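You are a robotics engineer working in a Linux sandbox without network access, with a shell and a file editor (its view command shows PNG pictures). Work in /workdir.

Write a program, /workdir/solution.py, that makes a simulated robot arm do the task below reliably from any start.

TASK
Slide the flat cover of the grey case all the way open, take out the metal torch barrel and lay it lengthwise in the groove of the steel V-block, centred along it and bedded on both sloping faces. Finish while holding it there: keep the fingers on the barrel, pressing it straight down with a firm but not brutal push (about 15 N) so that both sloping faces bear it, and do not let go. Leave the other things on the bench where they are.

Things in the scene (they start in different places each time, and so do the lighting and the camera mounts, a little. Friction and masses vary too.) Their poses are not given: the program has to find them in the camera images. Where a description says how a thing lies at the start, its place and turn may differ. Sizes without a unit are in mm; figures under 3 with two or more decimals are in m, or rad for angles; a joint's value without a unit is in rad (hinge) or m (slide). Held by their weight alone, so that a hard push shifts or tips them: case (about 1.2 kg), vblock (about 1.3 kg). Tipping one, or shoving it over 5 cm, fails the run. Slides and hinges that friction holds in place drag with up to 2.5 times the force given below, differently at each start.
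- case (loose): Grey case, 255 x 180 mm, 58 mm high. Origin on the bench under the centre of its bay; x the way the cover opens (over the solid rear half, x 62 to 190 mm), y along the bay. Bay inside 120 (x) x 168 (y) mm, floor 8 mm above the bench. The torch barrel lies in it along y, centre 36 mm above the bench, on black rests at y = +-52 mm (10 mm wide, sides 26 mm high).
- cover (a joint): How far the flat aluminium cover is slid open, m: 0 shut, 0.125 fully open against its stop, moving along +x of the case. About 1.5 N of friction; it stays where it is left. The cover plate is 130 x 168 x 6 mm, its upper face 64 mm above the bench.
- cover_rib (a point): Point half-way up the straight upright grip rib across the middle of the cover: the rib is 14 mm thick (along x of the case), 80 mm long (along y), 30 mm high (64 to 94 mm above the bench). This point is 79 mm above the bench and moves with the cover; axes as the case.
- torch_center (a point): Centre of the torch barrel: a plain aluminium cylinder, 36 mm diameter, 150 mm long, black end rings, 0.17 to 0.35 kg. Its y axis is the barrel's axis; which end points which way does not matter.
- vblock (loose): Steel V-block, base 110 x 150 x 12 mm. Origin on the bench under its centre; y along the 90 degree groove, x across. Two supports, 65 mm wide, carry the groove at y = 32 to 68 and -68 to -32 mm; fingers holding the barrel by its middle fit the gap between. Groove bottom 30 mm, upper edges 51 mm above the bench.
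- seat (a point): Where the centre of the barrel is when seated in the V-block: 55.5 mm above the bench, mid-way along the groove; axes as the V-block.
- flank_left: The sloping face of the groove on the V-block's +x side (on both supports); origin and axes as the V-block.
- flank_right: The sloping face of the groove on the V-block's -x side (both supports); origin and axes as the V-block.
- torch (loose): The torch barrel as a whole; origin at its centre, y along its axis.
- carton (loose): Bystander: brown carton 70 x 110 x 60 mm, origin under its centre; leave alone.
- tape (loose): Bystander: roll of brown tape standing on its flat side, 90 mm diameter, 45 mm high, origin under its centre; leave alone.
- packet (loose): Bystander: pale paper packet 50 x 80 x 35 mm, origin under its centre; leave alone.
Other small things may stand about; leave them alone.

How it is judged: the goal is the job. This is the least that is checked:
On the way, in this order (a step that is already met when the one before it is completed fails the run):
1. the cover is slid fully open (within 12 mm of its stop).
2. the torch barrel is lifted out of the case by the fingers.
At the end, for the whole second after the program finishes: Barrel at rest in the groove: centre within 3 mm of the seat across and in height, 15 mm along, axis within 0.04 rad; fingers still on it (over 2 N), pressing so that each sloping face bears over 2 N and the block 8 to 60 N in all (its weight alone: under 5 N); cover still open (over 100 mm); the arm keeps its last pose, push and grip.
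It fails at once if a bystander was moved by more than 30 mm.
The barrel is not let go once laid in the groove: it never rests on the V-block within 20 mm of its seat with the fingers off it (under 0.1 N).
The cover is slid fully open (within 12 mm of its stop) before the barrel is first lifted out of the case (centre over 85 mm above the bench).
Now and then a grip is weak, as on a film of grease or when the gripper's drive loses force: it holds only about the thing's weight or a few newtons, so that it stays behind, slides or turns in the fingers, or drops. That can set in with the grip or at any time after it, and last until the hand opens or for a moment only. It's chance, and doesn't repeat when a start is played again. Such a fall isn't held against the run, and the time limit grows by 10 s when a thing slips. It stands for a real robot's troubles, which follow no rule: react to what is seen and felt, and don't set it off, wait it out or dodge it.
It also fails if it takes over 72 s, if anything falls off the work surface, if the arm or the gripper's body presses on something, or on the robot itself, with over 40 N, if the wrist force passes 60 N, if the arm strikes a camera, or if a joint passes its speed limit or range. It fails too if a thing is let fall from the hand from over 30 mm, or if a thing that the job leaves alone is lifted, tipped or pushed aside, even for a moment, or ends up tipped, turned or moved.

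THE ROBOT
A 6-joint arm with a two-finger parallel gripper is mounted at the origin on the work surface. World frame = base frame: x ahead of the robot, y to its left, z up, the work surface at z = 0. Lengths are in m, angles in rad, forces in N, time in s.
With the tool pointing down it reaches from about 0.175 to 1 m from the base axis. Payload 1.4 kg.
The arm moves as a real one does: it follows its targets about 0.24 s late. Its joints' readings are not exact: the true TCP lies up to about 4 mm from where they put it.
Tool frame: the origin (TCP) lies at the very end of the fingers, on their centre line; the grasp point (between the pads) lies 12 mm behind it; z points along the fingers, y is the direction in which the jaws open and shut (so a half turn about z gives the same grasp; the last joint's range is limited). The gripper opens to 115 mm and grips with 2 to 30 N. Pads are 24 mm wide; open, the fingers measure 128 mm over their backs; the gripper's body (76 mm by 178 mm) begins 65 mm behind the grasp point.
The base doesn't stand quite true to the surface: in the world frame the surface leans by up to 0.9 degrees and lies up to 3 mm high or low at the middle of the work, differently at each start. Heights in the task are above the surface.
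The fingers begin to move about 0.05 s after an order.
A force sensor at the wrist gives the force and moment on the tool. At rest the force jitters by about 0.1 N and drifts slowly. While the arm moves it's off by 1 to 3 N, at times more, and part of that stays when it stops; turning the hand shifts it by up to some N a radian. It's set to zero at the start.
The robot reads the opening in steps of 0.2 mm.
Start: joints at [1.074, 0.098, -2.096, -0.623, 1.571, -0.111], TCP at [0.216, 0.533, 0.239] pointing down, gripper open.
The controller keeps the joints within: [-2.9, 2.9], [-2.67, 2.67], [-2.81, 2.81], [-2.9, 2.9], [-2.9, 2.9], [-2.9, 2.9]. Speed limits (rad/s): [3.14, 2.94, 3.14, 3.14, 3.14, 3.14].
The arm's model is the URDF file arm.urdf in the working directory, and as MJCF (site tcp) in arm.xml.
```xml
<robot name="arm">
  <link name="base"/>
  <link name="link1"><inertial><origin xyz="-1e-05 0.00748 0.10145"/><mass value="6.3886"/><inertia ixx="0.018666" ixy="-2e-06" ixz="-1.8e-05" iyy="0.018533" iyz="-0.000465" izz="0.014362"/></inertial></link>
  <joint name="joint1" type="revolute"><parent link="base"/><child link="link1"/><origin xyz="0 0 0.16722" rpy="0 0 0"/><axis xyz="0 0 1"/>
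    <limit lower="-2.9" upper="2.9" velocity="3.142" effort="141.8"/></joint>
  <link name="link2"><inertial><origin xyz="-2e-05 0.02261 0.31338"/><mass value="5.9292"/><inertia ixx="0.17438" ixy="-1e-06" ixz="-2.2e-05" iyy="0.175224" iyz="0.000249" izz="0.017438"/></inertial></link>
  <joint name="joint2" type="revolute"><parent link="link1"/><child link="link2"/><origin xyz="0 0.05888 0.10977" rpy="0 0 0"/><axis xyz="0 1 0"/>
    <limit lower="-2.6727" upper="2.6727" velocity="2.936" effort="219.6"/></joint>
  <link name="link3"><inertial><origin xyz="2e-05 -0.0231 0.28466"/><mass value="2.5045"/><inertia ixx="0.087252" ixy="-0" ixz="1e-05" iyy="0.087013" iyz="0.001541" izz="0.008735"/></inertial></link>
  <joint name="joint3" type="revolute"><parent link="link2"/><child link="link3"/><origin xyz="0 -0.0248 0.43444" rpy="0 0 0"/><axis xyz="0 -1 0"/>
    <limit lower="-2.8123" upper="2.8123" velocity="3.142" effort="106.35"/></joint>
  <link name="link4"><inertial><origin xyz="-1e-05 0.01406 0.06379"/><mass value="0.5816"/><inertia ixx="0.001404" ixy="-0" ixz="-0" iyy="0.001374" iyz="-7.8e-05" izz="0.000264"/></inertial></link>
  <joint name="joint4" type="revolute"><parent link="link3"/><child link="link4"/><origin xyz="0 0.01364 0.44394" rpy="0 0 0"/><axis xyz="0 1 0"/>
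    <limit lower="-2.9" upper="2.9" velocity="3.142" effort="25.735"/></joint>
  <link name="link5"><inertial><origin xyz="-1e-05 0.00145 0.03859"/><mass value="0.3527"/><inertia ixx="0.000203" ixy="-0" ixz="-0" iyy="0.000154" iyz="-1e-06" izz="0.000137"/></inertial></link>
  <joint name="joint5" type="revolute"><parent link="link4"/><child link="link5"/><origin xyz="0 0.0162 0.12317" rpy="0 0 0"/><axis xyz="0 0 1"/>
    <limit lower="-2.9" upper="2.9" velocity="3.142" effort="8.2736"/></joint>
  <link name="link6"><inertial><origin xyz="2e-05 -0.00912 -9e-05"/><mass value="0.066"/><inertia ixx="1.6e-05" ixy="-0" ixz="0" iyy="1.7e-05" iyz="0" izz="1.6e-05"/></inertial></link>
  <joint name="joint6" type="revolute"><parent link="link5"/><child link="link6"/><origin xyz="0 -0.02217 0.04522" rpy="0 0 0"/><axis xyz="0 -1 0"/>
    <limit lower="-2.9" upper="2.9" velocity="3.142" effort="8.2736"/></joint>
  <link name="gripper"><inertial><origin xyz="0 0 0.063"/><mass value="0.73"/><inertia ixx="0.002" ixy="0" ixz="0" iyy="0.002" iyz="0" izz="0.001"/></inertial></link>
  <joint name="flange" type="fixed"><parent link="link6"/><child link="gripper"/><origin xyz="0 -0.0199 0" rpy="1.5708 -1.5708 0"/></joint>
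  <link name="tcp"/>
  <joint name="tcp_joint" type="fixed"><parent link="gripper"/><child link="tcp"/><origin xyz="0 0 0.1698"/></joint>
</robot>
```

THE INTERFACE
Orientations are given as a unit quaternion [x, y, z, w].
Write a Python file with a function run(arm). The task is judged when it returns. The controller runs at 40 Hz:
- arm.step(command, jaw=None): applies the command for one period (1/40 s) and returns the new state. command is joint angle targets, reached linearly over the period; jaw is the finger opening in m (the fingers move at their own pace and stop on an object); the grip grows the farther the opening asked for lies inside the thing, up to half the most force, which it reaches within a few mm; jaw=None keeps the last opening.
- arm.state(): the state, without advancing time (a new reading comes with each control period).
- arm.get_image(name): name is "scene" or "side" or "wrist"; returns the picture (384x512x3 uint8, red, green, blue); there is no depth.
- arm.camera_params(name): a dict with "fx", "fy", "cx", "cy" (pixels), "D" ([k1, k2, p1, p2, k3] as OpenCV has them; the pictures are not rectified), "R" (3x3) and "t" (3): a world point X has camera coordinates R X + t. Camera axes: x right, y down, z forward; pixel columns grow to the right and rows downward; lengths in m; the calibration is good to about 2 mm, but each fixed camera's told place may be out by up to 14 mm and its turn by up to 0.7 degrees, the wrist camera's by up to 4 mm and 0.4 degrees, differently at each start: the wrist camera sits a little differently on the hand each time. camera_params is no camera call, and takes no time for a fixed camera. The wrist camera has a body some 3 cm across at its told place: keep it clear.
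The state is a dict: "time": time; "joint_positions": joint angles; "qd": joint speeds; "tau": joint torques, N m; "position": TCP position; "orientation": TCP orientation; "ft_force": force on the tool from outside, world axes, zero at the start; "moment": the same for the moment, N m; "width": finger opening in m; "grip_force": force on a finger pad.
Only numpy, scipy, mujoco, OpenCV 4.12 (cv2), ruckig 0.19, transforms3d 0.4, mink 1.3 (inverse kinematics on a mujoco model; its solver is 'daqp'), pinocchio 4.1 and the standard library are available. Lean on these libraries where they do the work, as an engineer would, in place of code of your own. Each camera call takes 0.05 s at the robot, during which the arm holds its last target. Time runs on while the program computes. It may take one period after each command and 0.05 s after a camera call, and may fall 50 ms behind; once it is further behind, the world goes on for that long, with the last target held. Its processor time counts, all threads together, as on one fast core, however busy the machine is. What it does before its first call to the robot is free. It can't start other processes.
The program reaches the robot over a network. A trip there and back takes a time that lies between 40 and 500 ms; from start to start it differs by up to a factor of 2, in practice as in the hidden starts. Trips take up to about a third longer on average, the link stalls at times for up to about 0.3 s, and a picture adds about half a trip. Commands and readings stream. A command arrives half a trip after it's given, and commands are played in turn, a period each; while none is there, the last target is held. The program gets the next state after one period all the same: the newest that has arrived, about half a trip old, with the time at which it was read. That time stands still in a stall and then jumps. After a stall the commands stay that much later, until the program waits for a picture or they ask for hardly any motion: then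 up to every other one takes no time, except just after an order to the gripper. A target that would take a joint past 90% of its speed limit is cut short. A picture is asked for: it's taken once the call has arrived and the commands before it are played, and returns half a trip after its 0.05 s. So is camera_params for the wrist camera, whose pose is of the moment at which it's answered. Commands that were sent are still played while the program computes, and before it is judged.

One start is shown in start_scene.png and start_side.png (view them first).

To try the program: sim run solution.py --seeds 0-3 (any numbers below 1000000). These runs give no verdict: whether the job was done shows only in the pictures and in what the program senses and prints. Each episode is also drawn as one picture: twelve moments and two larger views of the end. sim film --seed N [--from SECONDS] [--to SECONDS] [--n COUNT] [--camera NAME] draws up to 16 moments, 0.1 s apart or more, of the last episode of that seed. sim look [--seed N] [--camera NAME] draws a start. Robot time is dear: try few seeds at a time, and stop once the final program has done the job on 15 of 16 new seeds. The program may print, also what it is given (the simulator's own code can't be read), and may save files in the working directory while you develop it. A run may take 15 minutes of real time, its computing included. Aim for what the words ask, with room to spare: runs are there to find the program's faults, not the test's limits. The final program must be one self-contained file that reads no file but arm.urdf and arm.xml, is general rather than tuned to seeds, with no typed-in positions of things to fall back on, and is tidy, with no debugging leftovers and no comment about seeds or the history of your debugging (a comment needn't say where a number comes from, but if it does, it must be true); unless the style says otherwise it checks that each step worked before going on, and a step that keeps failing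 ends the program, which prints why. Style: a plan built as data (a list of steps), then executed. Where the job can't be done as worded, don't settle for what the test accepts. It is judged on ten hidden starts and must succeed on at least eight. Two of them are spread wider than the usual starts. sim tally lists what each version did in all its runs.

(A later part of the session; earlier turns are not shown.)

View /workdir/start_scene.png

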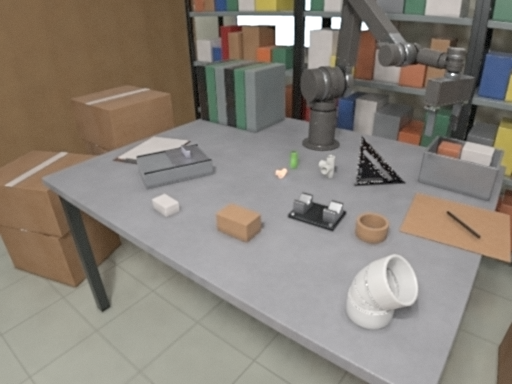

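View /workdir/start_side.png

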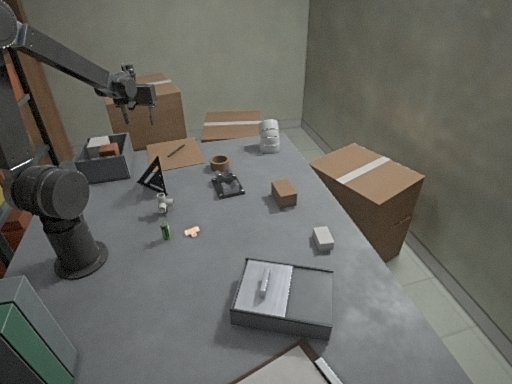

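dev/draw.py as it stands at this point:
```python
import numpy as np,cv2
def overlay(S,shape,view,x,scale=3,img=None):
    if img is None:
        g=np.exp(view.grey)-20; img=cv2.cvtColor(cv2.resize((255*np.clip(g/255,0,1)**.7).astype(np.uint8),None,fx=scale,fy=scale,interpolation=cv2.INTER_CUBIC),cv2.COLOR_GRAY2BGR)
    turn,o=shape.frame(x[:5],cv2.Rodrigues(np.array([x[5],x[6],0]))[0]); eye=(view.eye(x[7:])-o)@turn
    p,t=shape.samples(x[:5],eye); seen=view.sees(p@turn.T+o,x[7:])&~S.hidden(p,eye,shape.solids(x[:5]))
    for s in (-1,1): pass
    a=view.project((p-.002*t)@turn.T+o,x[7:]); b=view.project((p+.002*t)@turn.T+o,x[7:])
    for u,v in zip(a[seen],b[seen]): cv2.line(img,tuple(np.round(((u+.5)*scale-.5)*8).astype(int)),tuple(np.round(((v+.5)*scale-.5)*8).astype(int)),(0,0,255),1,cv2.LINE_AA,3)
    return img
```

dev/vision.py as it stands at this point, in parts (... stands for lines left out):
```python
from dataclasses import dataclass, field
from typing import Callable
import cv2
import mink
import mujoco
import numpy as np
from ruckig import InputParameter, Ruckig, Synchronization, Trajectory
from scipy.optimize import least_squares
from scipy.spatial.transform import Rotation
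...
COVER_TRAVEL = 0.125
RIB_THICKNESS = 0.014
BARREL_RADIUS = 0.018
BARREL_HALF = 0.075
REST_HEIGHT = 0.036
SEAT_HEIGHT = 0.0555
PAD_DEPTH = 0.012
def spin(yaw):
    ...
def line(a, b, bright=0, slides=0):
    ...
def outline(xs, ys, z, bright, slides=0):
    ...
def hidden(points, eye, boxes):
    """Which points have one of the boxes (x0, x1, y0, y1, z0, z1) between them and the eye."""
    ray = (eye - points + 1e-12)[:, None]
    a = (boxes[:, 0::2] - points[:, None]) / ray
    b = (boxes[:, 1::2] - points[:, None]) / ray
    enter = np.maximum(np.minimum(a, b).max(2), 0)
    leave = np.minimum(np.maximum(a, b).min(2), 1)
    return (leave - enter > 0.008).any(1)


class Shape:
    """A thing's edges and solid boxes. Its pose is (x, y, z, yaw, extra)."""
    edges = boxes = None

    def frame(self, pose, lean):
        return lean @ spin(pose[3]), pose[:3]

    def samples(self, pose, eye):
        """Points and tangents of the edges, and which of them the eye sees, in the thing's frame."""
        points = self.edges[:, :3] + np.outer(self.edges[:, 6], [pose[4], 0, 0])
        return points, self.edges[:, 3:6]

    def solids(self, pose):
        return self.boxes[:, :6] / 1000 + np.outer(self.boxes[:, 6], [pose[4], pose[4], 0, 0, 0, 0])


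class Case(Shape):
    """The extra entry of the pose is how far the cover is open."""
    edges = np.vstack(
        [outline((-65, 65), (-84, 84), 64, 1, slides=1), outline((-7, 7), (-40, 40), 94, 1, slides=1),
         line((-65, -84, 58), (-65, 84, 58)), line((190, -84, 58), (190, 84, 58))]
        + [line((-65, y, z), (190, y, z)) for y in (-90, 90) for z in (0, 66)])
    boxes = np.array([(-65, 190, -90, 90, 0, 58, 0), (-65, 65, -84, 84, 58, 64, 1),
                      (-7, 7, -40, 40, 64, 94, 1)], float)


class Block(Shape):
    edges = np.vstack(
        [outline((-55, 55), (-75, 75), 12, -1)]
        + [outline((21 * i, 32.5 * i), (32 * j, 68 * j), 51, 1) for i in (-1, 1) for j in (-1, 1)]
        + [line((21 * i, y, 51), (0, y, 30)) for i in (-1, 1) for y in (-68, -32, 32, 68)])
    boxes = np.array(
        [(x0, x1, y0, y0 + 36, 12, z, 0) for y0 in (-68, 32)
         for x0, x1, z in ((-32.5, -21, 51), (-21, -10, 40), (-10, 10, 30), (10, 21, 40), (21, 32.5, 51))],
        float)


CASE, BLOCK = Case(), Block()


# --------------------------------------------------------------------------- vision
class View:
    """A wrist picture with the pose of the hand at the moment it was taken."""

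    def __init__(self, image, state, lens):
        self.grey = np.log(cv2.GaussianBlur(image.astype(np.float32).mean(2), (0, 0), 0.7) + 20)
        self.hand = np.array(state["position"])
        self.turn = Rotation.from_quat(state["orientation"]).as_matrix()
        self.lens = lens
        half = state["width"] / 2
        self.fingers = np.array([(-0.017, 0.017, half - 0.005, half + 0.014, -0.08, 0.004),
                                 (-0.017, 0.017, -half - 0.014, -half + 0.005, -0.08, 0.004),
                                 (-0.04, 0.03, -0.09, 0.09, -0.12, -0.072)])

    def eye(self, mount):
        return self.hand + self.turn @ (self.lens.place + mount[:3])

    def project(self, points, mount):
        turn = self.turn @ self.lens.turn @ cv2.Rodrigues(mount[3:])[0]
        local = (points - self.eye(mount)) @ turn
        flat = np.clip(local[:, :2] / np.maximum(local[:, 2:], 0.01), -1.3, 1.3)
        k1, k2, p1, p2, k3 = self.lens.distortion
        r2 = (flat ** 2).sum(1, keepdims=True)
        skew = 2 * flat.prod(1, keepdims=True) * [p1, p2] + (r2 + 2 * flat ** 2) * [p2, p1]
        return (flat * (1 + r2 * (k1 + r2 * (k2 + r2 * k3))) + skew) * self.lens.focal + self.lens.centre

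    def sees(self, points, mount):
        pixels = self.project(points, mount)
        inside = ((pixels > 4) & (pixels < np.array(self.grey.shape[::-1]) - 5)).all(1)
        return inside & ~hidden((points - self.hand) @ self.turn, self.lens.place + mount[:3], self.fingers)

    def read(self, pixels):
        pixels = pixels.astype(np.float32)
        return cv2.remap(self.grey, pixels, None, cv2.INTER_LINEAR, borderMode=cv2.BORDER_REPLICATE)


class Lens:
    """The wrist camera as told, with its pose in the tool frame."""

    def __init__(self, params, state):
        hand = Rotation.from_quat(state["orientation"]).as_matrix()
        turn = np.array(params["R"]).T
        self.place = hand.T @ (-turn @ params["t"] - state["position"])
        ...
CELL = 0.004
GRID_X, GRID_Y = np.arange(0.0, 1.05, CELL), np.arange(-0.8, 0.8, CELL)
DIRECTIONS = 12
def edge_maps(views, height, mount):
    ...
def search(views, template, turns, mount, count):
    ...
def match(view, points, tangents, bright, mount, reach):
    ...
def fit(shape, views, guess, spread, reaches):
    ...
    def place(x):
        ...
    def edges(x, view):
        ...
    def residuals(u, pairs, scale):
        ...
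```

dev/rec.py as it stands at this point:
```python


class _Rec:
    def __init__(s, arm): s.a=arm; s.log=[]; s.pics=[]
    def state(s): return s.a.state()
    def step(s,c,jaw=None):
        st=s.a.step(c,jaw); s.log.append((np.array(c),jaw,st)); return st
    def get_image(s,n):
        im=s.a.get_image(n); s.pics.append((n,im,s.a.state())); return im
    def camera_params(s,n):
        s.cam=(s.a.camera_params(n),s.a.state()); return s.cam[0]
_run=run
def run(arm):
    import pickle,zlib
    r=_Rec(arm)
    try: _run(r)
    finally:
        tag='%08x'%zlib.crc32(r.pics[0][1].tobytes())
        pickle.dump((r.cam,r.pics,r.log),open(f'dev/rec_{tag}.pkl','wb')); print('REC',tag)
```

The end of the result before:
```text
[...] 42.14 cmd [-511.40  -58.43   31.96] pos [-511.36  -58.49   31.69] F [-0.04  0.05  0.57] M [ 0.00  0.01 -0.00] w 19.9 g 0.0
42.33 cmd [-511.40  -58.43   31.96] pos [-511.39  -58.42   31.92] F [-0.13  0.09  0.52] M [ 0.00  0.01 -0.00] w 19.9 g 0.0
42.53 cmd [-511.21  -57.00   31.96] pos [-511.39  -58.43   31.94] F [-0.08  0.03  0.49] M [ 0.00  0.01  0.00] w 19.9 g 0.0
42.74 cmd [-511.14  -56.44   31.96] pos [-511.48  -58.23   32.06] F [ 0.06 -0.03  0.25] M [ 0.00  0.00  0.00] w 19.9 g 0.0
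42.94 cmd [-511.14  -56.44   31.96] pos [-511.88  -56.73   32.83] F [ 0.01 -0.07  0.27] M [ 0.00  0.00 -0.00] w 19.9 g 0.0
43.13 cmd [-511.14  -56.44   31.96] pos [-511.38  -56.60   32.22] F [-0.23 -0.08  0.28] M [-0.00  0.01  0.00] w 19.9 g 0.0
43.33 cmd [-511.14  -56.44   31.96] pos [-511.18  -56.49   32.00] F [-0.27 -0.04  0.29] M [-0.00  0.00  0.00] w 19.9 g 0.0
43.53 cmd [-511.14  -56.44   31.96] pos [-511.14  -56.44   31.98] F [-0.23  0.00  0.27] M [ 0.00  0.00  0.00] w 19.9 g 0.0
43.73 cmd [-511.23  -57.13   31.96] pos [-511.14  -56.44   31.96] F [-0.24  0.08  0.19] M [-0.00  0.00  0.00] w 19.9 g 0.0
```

```bash
cd /workdir; cat > dev/t2.py <<'E'
import sys; sys.path.insert(0,'dev')
from vision import *
import vision as S, pickle,time
from draw import overlay
np.set_printoptions(precision=4,suppress=True,linewidth=200)
cam,pics,log=pickle.load(open('dev/rec_9926a9c4.pkl','rb'))
lens=Lens(*cam); vs=[View(p[1],p[2],lens) for p in pics]
class C(Case):
    edges=np.vstack([outline((-65, 65), (-84, 84), 64, 1, slides=1), outline((-7, 7), (-40, 40), 94, 1, slides=1)])
g=np.array([0.4496,0.0962,-0.0002,6.0319,0.0246,0,0,0.003,0.0001,0.0002,0.0028,0.0012,0.0003])
sp=np.r_[.01,.01,.003,.1,1e-6,.008,.008,[.0002]*3,[.0004]*3]
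x,s=fit(C(),[vs[0],vs[1],vs[4]],g,sp,(5,3,2,2)); print(x,s)
g=x.copy(); g[4]=.125
x2,s=fit(C(),[vs[5],vs[6],vs[9]],g,sp,(8,5,3,2,2)); print(x2,s)
def rect(v,x,z,res=.0003):
    gx,gy=np.meshgrid(np.arange(-.09,.21,res),np.arange(.105,-.105,-res)); turn,o=CASE.frame(x[:5],cv2.Rodrigues(np.array([x[5],x[6],0]))[0])
    P=np.c_[gx.ravel(),gy.ravel(),0*gx.ravel()+z]@turn.T+o
    im=(255*np.clip((np.exp(v.read(v.project(P,x[7:]).reshape(*gx.shape,2)))-20)/255,0,1)**.6).astype(np.uint8); im=cv2.cvtColor(im,8)
    for X in (-65,-60,0,-18,18,190):
        for Y in range(-100,100,10): cv2.circle(im,(round((X/1e3+.09)/res),round((.105-Y/1e3)/res)),1,(0,0,255),-1)
    for Y in (-90,-84,84,90,75,-75,60,-60):
        for X in range(-80,200,10): cv2.circle(im,(round((X/1e3+.09)/res),round((.105-Y/1e3)/res)),1,(0,255,0),-1)
    return im
cv2.imwrite('dev/a.png',np.vstack([np.hstack([rect(vs[4],x,.058),rect(vs[4],x,.068)]),np.hstack([rect(vs[5],x2,.036),rect(vs[6],x2,.068)])]))
E
python dev/t2.py
```

View /workdir/dev/a.png

```text
[0.4505 0.0957 0.005  6.0278 0.0246 0.0094 0.0074 0.0029 0.0002 0.0002 0.0026 0.0014 0.0004] 0.660395548208815
[0.4533 0.0956 0.0048 6.0235 0.125  0.0053 0.0004 0.0029 0.0002 0.0002 0.0027 0.0014 0.0004] 0.6576007195095522
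```

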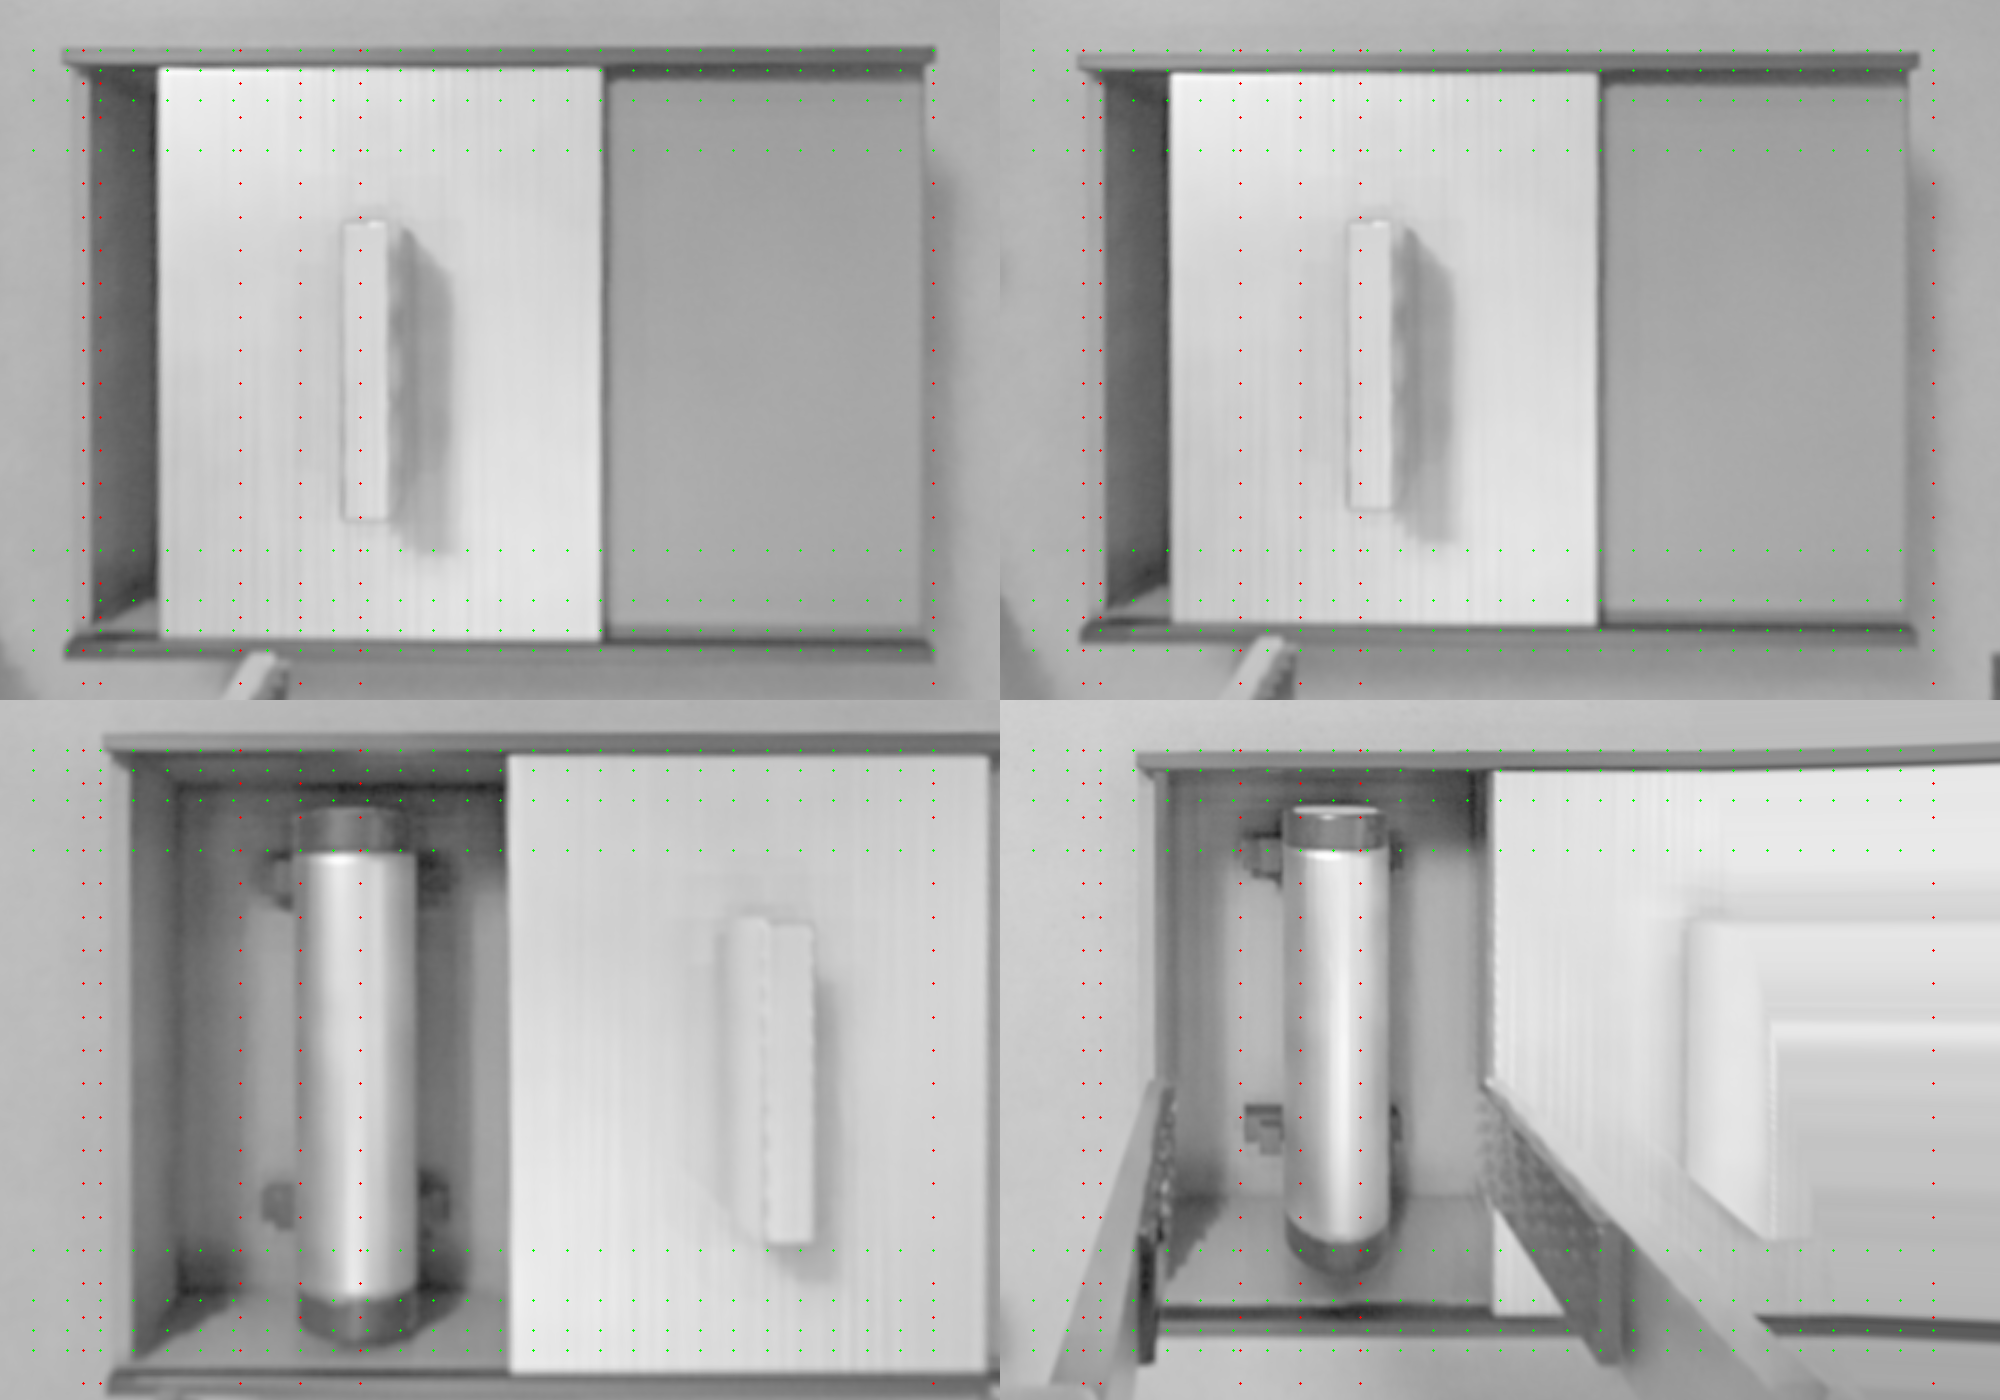

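```bash
cd /workdir; cat > dev/vision.py <<'E'
"""Open the case, take out the torch barrel and hold it pressed into the V-block.

Things are found by fitting edge models to wrist pictures; contacts are made by feel.
The job is the list PLAN at the end of the file, which run() executes.
"""
from collections import Counter, deque
from dataclasses import dataclass, replace
from typing import Callable

import cv2
import mink
import mujoco
import numpy as np
from ruckig import InputParameter, Ruckig, Synchronization, Trajectory
from scipy.optimize import least_squares
from scipy.spatial.transform import Rotation

cv2.setNumThreads(1)

# ------------------------------------------------------------------------------- shapes
COVER_TRAVEL = 0.125
COVER_HEIGHT = 0.064
BARREL_RADIUS = 0.018
REST_HEIGHT = 0.036
SEAT_HEIGHT = 0.0555


def spin(yaw):
    c, s = np.cos(yaw), np.sin(yaw)
    return np.array([[c, -s, 0], [s, c, 0], [0, 0, 1.0]])


def rotation(vector):
    return cv2.Rodrigues(np.array(vector, float))[0]


def line(a, b, bright=0, slides=0):
    """Samples of a straight edge given in mm, as rows of point, tangent, bright and slides.

    bright is 1 if the left side, seen from above, is the brighter, -1 if the right, 0 if either.
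    slides is 1 for what moves with the cover.
    """
    a, b = np.array(a, float), np.array(b, float)
    length = np.linalg.norm(b - a)
    n = max(1, round(length / 12))
    points = a + np.outer((np.arange(n) + 0.5) / n, b - a)
    return np.c_[points / 1000, np.tile([*(b - a) / length, bright, slides], (n, 1))]


def outline(xs, ys, z, bright, slides=0):
    """The edges of a level rectangle; bright is 1 if its inside is the brighter."""
    (x0, x1), (y0, y1) = sorted(xs), sorted(ys)
    corners = [(x0, y0, z), (x1, y0, z), (x1, y1, z), (x0, y1, z)]
    return np.vstack([line(corners[i - 1], corners[i], bright, slides) for i in range(4)])


def hidden(points, eye, boxes):
    """Which points have one of the boxes (x0, x1, y0, y1, z0, z1) between them and the eye."""
    ray = (eye - points + 1e-12)[:, None]
    a = (boxes[:, 0::2] - points[:, None]) / ray
    b = (boxes[:, 1::2] - points[:, None]) / ray
    enter = np.maximum(np.minimum(a, b).max(2), 0)
    leave = np.minimum(np.maximum(a, b).min(2), 1)
    return (leave - enter > 0.008).any(1)


class Solid:
    """A thing with fixed edges, and boxes (mm) that can hide them.

    Its pose is (x, y, z, yaw, how far the cover is open).
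    """

    def __init__(self, edges, boxes):
        self.edges, self.boxes = np.vstack(edges), np.array(boxes, float)

    def turn(self, pose):
        return spin(pose[3])

    def samples(self, pose, eye):
        return self.edges[:, :3] + np.outer(self.edges[:, 7], [pose[4], 0, 0]), self.edges[:, 3:6]

    def covered(self, pose, points, eye):
        slid = np.outer(self.boxes[:, 6], [pose[4], pose[4], 0, 0, 0, 0])
        return hidden(points, eye, self.boxes[:, :6] / 1000 + slid)


class Barrel:
    """The outline and the inner rims of the black rings. Its pose is (x, y, z, yaw, pitch)."""
    ALONG = np.arange(-0.056, 0.057, 0.008)
    AROUND = np.linspace(-1.0, 1.0, 9)
    RING = 0.062

    def __init__(self):
        self.edges = np.zeros((2 * len(self.ALONG) + 2 * len(self.AROUND), 8))
        self.edges[2 * len(self.ALONG):, 6] = np.repeat([1, -1], len(self.AROUND))

    def turn(self, pose):
        return spin(pose[3]) @ rotation([pose[4], 0, 0])

    def samples(self, pose, eye):
        facing = np.arctan2(eye[0], eye[2])
        limb = np.arccos(BARREL_RADIUS / max(np.hypot(eye[0], eye[2]), BARREL_RADIUS))
        n, m = len(self.ALONG), len(self.AROUND)
        angle = facing + np.r_[np.repeat([-limb, limb], n), self.AROUND, self.AROUND]
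        y = np.r_[self.ALONG, self.ALONG, np.repeat([-self.RING, self.RING], m)]
        tangents = np.c_[np.cos(angle), 0 * y, -np.sin(angle)]
        tangents[:2 * n] = 0, 1, 0
        return np.c_[BARREL_RADIUS * np.sin(angle), y, BARREL_RADIUS * np.cos(angle)], tangents

    def covered(self, pose, points, eye):
        return np.zeros(len(points), bool)


CASE_BOXES = [(-65, 190, -90, 90, 0, 58, 0), (-65, 65, -84, 84, 58, 64, 1), (-7, 7, -40, 40, 64, 94, 1)]
COVER = Solid([outline((-65, 65), (-84, 84), 64, 1, slides=1), outline((-7, 7), (-40, 40), 94, 1, slides=1),
               *(line((-65, y, 66), (190, y, 66)) for y in (-90, 90))], CASE_BOXES)
CASE_ENDS = Solid([line((-65, -84, 58), (-65, 84, 58)), line((-60, -84, 58), (-60, 84, 58), 1),
                   line((190, -84, 58), (190, 84, 58)),
                   *(line((x, 84 * j, 66), (x, 90 * j, 66)) for x in (-65, 190) for j in (-1, 1))], CASE_BOXES)
CASE = Solid([COVER.edges, CASE_ENDS.edges], CASE_BOXES)
BLOCK = Solid([outline((-55, 55), (-75, 75), 12, -1),
               *(outline((21 * i, 32.5 * i), (32 * j, 68 * j), 51, 1) for i in (-1, 1) for j in (-1, 1)),
               *(line((21 * i, y, 51), (0, y, 30)) for i in (-1, 1) for y in (-68, -32, 32, 68))],
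              [(x0, x1, y, y + 36, 12, z, 0) for y in (-68, 32) for x0, x1, z in
               ((-32.5, -21, 51), (-21, -10, 40), (-10, 10, 30), (10, 21, 40), (21, 32.5, 51))])
BARREL = Barrel()


# ------------------------------------------------------------------------------- vision
class Lens:
    """The wrist camera as told, with its pose in the tool frame."""

    def __init__(self, params, state):
        hand = Rotation.from_quat(state["orientation"]).as_matrix()
        turn = np.array(params["R"]).T
        self.place = hand.T @ (-turn @ params["t"] - state["position"])
        self.turn = hand.T @ turn
        self.focal = np.array([params["fx"], params["fy"]])
        self.centre = np.array([params["cx"], params["cy"]])
        self.distortion = np.array(params["D"])


class View:
    """A wrist picture and the hand's pose. mount is the error (shift, turn) of the told camera pose."""

    def __init__(self, image, state, lens):
        self.grey = np.log(cv2.GaussianBlur(image.astype(np.float32).mean(2), (0, 0), 0.7) + 20)
        self.hand = np.array(state["position"])
        self.turn = Rotation.from_quat(state["orientation"]).as_matrix()
        self.lens = lens
        gap = state["width"] / 2
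        self.fingers = np.array(
            [(-0.016, 0.016, *sorted((side * (gap - 0.001), side * (gap + 0.012))), -0.08, 0.003)
             for side in (-1, 1)] + [(-0.04, 0.03, -0.09, 0.09, -0.12, -0.072)])

    def eye(self, mount):
        return self.hand + self.turn @ (self.lens.place + mount[:3])

    def project(self, points, mount):
        local = (points - self.eye(mount)) @ (self.turn @ self.lens.turn @ rotation(mount[3:]))
        flat = np.clip(local[:, :2] / np.maximum(local[:, 2:], 0.01), -1.3, 1.3)
        k1, k2, p1, p2, k3 = self.lens.distortion
        r2 = (flat ** 2).sum(1, keepdims=True)
        skew = 2 * flat.prod(1, keepdims=True) * [p1, p2] + (r2 + 2 * flat ** 2) * [p2, p1]
        return (flat * (1 + r2 * (k1 + r2 * (k2 + r2 * k3))) + skew) * self.lens.focal + self.lens.centre

    def inside(self, pixels):
        return ((pixels > 4) & (pixels < np.array(self.grey.shape[::-1]) - 5)).all(-1)

    def sees(self, points, mount):
        behind_hand = hidden((points - self.hand) @ self.turn, self.lens.place + mount[:3], self.fingers)
        return self.inside(self.project(points, mount)) & ~behind_hand

    def read(self, pixels):
        return cv2.remap(self.grey, pixels.astype(np.float32), None, cv2.INTER_LINEAR,
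                         borderMode=cv2.BORDER_REPLICATE)


CELL = 0.004
GRID_X, GRID_Y = np.arange(0.0, 1.05, CELL), np.arange(-0.8, 0.8, CELL)
MARGIN = 60
DIRECTIONS = 12


def edge_maps(views, height, mount):
    """For each edge direction, a plan of the bench showing how plain an edge is at this height."""
    ground = np.stack(np.meshgrid(GRID_X, GRID_Y, [height], indexing="ij"), -1)
    maps = np.zeros((DIRECTIONS, len(GRID_X), len(GRID_Y)), np.float32)
    for view in views:
        pixels = view.project(ground.reshape(-1, 3), mount).reshape(len(GRID_X), len(GRID_Y), 2)
        plan, inside = view.read(pixels), view.inside(pixels)
        gx, gy = (cv2.Scharr(plan, -1, *order, scale=1 / 16) * inside for order in ((0, 1), (1, 0)))
        for k in range(DIRECTIONS):
            c, s = (float(f(np.pi * k / DIRECTIONS)) for f in (np.cos, np.sin))
            np.maximum(maps[k], abs(c * gy - s * gx) - 2 * abs(c * gx + s * gy), out=maps[k])
    maps = (100 * maps ** 2 / (maps ** 2 + 0.06 ** 2)).astype(np.uint16)
    return [np.pad(cv2.dilate(m, np.ones((2, 2))), MARGIN) for m in maps]


def search(views, edges, sweep, mount, count):
    """The best few (x, y, yaw), with yaw from 0 to sweep, at which level edges match the views."""
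    edges = edges[edges[:, 5] == 0]
    maps = {z: edge_maps(views, z, mount) for z in set(edges[:, 2])}
    nx, ny = len(GRID_X), len(GRID_Y)
    best, best_yaw = np.zeros((nx, ny), np.uint16), np.zeros((nx, ny))
    for yaw in np.arange(0, sweep, np.radians(4)):
        cells = np.round(edges[:, :3] @ spin(yaw).T / CELL).astype(int) + MARGIN
        bins = np.round((np.arctan2(edges[:, 4], edges[:, 3]) + yaw) / np.pi * DIRECTIONS).astype(int)
        total = np.zeros_like(best)
        for (i, j, _), z, k in zip(cells, edges[:, 2], bins % DIRECTIONS):
            total += maps[z][k][i:i + nx, j:j + ny]
        best_yaw[total > best] = yaw
        np.maximum(best, total, out=best)
    found = []
    for _ in range(count):
        i, j = np.unravel_index(best.argmax(), best.shape)
        found.append((GRID_X[i] - CELL / 2, GRID_Y[j] - CELL / 2, best_yaw[i, j]))
        best[max(i - 4, 0):i + 5, max(j - 4, 0):j + 5] = 0
    return found


@dataclass
class Estimate:
    """A thing's pose, the bench's lean and the camera's mount error; support says how well they fit."""
    pose: np.ndarray
    lean: np.ndarray
    mount: np.ndarray
    support: float = 0.0

    def point(self, x, y, z):
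        return self.pose[:3] + rotation([*self.lean, 0]) @ spin(self.pose[3]) @ [x, y, z]


def place_edges(shape, at, view):
    """World points and tangents of the shape's edge samples, and a test for which of them show."""
    turn, origin = rotation([*at.lean, 0]) @ shape.turn(at.pose), at.pose[:3]
    eye = (view.eye(at.mount) - origin) @ turn
    local, tangents = shape.samples(at.pose, eye)
    points = local @ turn.T + origin
    return points, tangents @ turn.T, lambda: view.sees(points, at.mount) & ~shape.covered(at.pose, local, eye)


def match(shape, at, view, reach):
    """Pair each visible edge sample with the nearest strong image edge within reach pixels across it."""
    points, tangents, showing = place_edges(shape, at, view)
    seen = np.flatnonzero(showing())
    if not len(seen):
        return seen, np.zeros((0, 2)), np.zeros((0, 2)), np.zeros(0), np.zeros(0)
    pixels = view.project(points[seen], at.mount)
    along = view.project(points[seen] + 0.001 * tangents[seen], at.mount) - pixels
    along /= np.linalg.norm(along, axis=1, keepdims=True) + 1e-9
    across = along[:, ::-1] * [1, -1]
    steps = np.arange(-reach - 1, reach + 1.1, 0.5)
    strip = pixels[:, None] + steps[:, None] * across[:, None]
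    profile = np.mean([view.read(strip + k * along[:, None]) for k in (-3, -1.5, 0, 1.5, 3)], 0)
    slope = profile[:, 2:] - profile[:, :-2]
    slope = abs(slope) * np.where(slope * shape.edges[seen, 6:7] < 0, 0.05, 1)
    before, here, after, steps = slope[:, :-2], slope[:, 1:-1], slope[:, 2:], steps[2:-2]
    merit = np.sqrt(here) * np.exp(-0.5 * (steps / (0.6 * reach)) ** 2) * ((here >= before) & (here > after))
    pick = np.arange(len(seen)), merit.argmax(1)
    bend = np.minimum(before[pick] - 2 * here[pick] + after[pick], -1e-6)
    shift = steps[pick[1]] + np.clip(0.25 * (before[pick] - after[pick]) / bend, -0.25, 0.25)
    strength = (here[pick] * (merit[pick] > 0)) ** 2
    return seen, pixels + shift[:, None] * across, across, shift, strength / (strength + 0.025 ** 2)


def agreement(shape, at, views):
    """For each visible edge sample, from 0 to 1, how well the pictures bear it out."""
    matches = [match(shape, at, view, 2) for view in views]
    return np.concatenate([weight * np.exp(-0.5 * shift ** 2) for *_, shift, weight in matches])


def fit(shape, views, guess, reaches, pose_spread, calibrate=False):
    """Refine an estimate against the views, in rounds of shrinking reach (pixels)."""
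    start = np.r_[guess.pose, guess.lean, guess.mount]
    spread = np.r_[pose_spread, 0.003, 0.003, np.repeat([0.0025, 0.003], 3) * calibrate]
    free = spread > 0

    def estimate(u):
        x = start.copy()
        x[free] += u * spread[free]
        return Estimate(x[:5], x[5:7], x[7:])

    def residuals(u, matches, scale):
        at, parts = estimate(u), [u]
        for view, (seen, target, across, _, weight) in zip(views, matches):
            pixels = view.project(place_edges(shape, at, view)[0][seen], at.mount)
            miss = ((pixels - target) * across).sum(1) / scale
            parts.append(weight * scale * np.sign(miss) * np.sqrt(np.log1p(miss ** 2)))
        return np.concatenate(parts)

    u = np.zeros(free.sum())
    for reach in reaches:
        matches = [match(shape, estimate(u), view, reach) for view in views]
        u = least_squares(residuals, u, args=(matches, reach / 4), max_nfev=4).x
    agree = agreement(shape, estimate(u), views)
    return replace(estimate(u), support=agree.sum() / max(len(agree), len(shape.edges) / 2))


def fit_case(views, guess, reaches):
    """Fit the cover, then find the ends of the case under it: that tells how far it is open."""
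    cover = fit(COVER, views, guess, reaches, (0.01, 0.01, 0.004, 0.1, 0))

    def opened(opening):
        return replace(cover, pose=np.r_[cover.point(cover.pose[4] - opening, 0, 0), cover.pose[3], opening])

    best = max(map(opened, np.arange(0, COVER_TRAVEL + 0.002, 0.00125)),
               key=lambda at: agreement(CASE_ENDS, at, views).sum())
    return fit(CASE, views, best, (2,), (0.003, 0.003, 0.003, 0.02, 0.003))
E
cat > dev/draw.py <<'E'
import numpy as np,cv2
def overlay(S,shape,view,at,scale=2,img=None):
    if img is None:
        g=np.exp(view.grey)-20; img=cv2.cvtColor(cv2.resize((255*np.clip(g/255,0,1)**.7).astype(np.uint8),None,fx=scale,fy=scale,interpolation=cv2.INTER_CUBIC),cv2.COLOR_GRAY2BGR)
    p,t,f=S.place_edges(shape,at,view); seen=f()
    a=view.project(p-.0015*t,at.mount); b=view.project(p+.0015*t,at.mount)
    for u,v in zip(a[seen],b[seen]): cv2.line(img,tuple(np.round(((u+.5)*scale-.5)*8).astype(int)),tuple(np.round(((v+.5)*scale-.5)*8).astype(int)),(0,0,255),1,cv2.LINE_AA,3)
    return img
def sheet(ims,n,f='dev/a.png'):
    while len(ims)%n: ims.append(0*ims[0])
    cv2.imwrite(f,np.vstack([np.hstack(ims[i:i+n]) for i in range(0,len(ims),n)]))
E
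cat > dev/t2.py <<'E'
import sys; sys.path.insert(0,'dev')
from vision import *
import vision as S, pickle,time
from draw import *
np.set_printoptions(precision=4,suppress=True,linewidth=200)
ims=[]
for tag in ('9926a9c4','ded79db6'):
    cam,pics,log=pickle.load(open(f'dev/rec_{tag}.pkl','rb'))
    lens=Lens(*cam); vs=[View(p[1],p[2],lens) for p in pics]; z=np.zeros(6)
    E=lambda x,y,a:Estimate(np.array([x,y,0,a,0]),np.zeros(2),z)
    t=time.process_time()
    c=max((fit(COVER,vs[:2],E(*g),(5,3),(.01,.01,.004,.1,0)) for g in search(vs[:2],COVER.edges,2*np.pi,z,3)),key=lambda e:e.support)
    b=max((fit(BLOCK,vs[:2],E(*g),(5,3),(.01,.01,.004,.1,0)) for g in search(vs[:2],BLOCK.edges,np.pi,z,3)),key=lambda e:e.support)
    print(c,b,time.process_time()-t,sep='\n')
    b=fit(BLOCK,vs[2:4],b,(12,6,3,2),(.01,.01,.004,.1,0),True); print(b)
    for i in (10,11): print('  chk',fit(BLOCK,[vs[i]],b,(6,3,2),(.01,.01,.004,.1,0)))
    t=time.process_time()
    c=fit_case([vs[4]],replace(c,mount=b.mount),(10,5,3)); print(c,time.process_time()-t); ims.append(overlay(S,CASE,vs[4],c))
    g=replace(c,pose=np.r_[c.pose[:4],.128]); c=fit_case([vs[5]],g,(10,5,3)); print(c); im=overlay(S,CASE,vs[5],c)
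    if tag[0]=='9':
      for ring in (.058,.060,.061,.062,.063,.064):
        Barrel.RING=ring
        g=replace(c,pose=np.r_[c.point(0,0,.036),c.pose[3],0]); r=fit(BARREL,[vs[5],vs[6]],g,(12,6,3,2),(.01,.01,.003,.05,.01)); print(ring,r.support,(r.pose[:3]-c.pose[:3])@spin(c.pose[3]),r.pose[3]-c.pose[3])
      Barrel.RING=.062
      r=fit(BARREL,[vs[5]],g,(12,6,3,2),(.01,.01,.003,.05,.01)); overlay(S,BARREL,vs[5],r,2,im); print(r)
      for i in (8,9,10,11,12):
        v=vs[i]; g=Estimate(np.r_[v.hand+[0,0,.012],np.arctan2(v.turn[1,0],v.turn[0,0])-np.pi/2,0],np.zeros(2),b.mount)
        h=fit(BARREL,[v],g,(20,10,5,3,2),(.01,.01,.01,.03,.1)); print(i,h.support,(h.pose[:3]-v.hand)@v.turn,h.pose[3:]-g.pose[3:])
        if i in(9,11): ims.append(overlay(S,BARREL,v,h))
    ims.append(im)
sheet(ims,2)
E
OPENBLAS_NUM_THREADS=1 python dev/t2.py
```

View /workdir/dev/a.png

```text
Estimate(pose=array([0.4694, 0.0907, 0.0001, 6.0274, 0.    ]), lean=array([-0.0006,  0.0024]), mount=array([0., 0., 0., 0., 0., 0.]), support=np.float64(0.6612852947452571))
Estimate(pose=array([ 0.488 , -0.2116, -0.0009,  0.2242,  0.    ]), lean=array([-0.0005, -0.0002]), mount=array([0., 0., 0., 0., 0., 0.]), support=np.float64(0.6628264167976232))
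0.5146039539999999
Estimate(pose=array([ 0.4901, -0.213 ,  0.0007,  0.2344,  0.    ]), lean=array([-0.0002, -0.0006]), mount=array([0.0035, 0.0002, 0.0006, 0.0013, 0.0008, 0.0002]), support=np.float64(0.8119031327003813))
  chk Estimate(pose=array([ 0.4897, -0.2132,  0.0002,  0.2338,  0.    ]), lean=array([-0.0003, -0.0007]), mount=array([0.0035, 0.0002, 0.0006, 0.0013, 0.0008, 0.0002]), support=np.float64(0.5822214236675827))
  chk Estimate(pose=array([ 0.4888, -0.2131, -0.0005,  0.2331,  0.    ]), lean=array([-0.0004, -0.0018]), mount=array([0.0035, 0.0002, 0.0006, 0.0013, 0.0008, 0.0002]), support=np.float64(0.6986134736571833))
Estimate(pose=array([0.4468, 0.0963, 0.0038, 6.0265, 0.0282]), lean=array([0.0017, 0.0033]), mount=array([0.0035, 0.0002, 0.0006, 0.0013, 0.0008, 0.0002]), support=np.float64(0.7587063085630776)) 0.07329469300000002
Estimate(pose=array([0.4678, 0.0916, 0.0037, 6.0239, 0.1101]), lean=array([0.0026, 0.0014]), mount=array([0.0035, 0.0002, 0.0006, 0.0013, 0.0008, 0.0002]), support=np.float64(0.7445259877129048))
0.058 0.7512249373315333 [0.0013 0.0005 0.0363] 0.001235930138846264
0.06 0.7814038851026289 [ 0.0013 -0.0015  0.0364] 0.00159259589922911
0.061 0.7930466797477682 [ 0.0014 -0.0025  0.0364] 0.00224568860017893
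0.062 0.8092674251963546 [ 0.0013 -0.0036  0.0365] 0.0018150686502256264
0.063 0.8890933896311601 [ 0.0013 -0.0046  0.0368] 0.0017881603257059453
0.064 0.8857538388989381 [ 0.0014 -0.0054  0.0359] 0.0030004274034123313
Estimate(pose=array([ 0.4683,  0.0872,  0.0444,  6.0277, -0.0026]), lean=array([0.0023, 0.0015]), mount=array([0.0035, 0.0002, 0.0006, 0.0013, 0.0008, 0.0002]), support=np.float64(0.8786230559938032))
8 0.6803602603462515 [-0.0032  0.0013 -0.0128] [0.0059 0.0306]
9 0.5654355063858832 [-0.0033  0.0008 -0.0138] [0.0006 0.0198]
10 0.6869374705223934 [-0.0028  0.0008 -0.0119] [0.0003 0.046 ]
11 0.6788341332825921 [-0.0022  0.0009 -0.0131] [0.0054 0.0568]
12 0.7282645367206214 [-0.0029  0.001  -0.0127] [0.0054 0.0281]
Estimate(pose=array([ 0.5679, -0.1881, -0.0048,  0.0456,  0.    ]), lean=array([-0.0013,  0.0026]), mount=array([0., 0., 0., 0., 0., 0.]), support=np.float64(0.6583420580704442))
Estimate(pose=array([0.4954, 0.3185, 0.0046, 3.0534, 0.    ]), lean=array([0.0005, 0.0002]), mount=array([0., 0., 0., 0., 0., 0.]), support=np.float64(0.5578695670931789))
0.49866468600000013
Estimate(pose=array([0.4965, 0.3151, 0.0031, 3.0571, 0.    ]), lean=array([0.0013, 0.0007]), mount=array([ 0.0032,  0.0028, -0.0006,  0.0016,  0.0013,  0.0002]), support=np.float64(0.6932721340947055))
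  chk Estimate(pose=array([0.496 , 0.3157, 0.0023, 3.0599, 0.    ]), lean=array([0.0019, 0.    ]), mount=array([ 0.0032,  0.0028, -0.0006,  0.0016,  0.0013,  0.0002]), support=np.float64(0.7154797338690295))
  chk Estimate(pose=array([0.4959, 0.315 , 0.0017, 3.0582, 0.    ]), lean=array([0.0016, 0.0009]), mount=array([ 0.0032,  0.0028, -0.0006,  0.0016,  0.0013,  0.0002]), support=np.float64(0.6636325654686259))
Estimate(pose=array([ 0.564 , -0.1881, -0.0077,  0.0325,  0.0027]), lean=array([-0.0011,  0.0071]), mount=array([ 0.0032,  0.0028, -0.0006,  0.0016,  0.0013,  0.0002]), support=np.float64(0.5459795196741973)) 0.06860410699999964
Estimate(pose=array([ 0.6558, -0.1839, -0.0081,  0.0521,  0.0376]), lean=array([-0.001 ,  0.0062]), mount=array([ 0.0032,  0.0028, -0.0006,  0.0016,  0.0013,  0.0002]), support=np.float64(0.4890537951547961))
```

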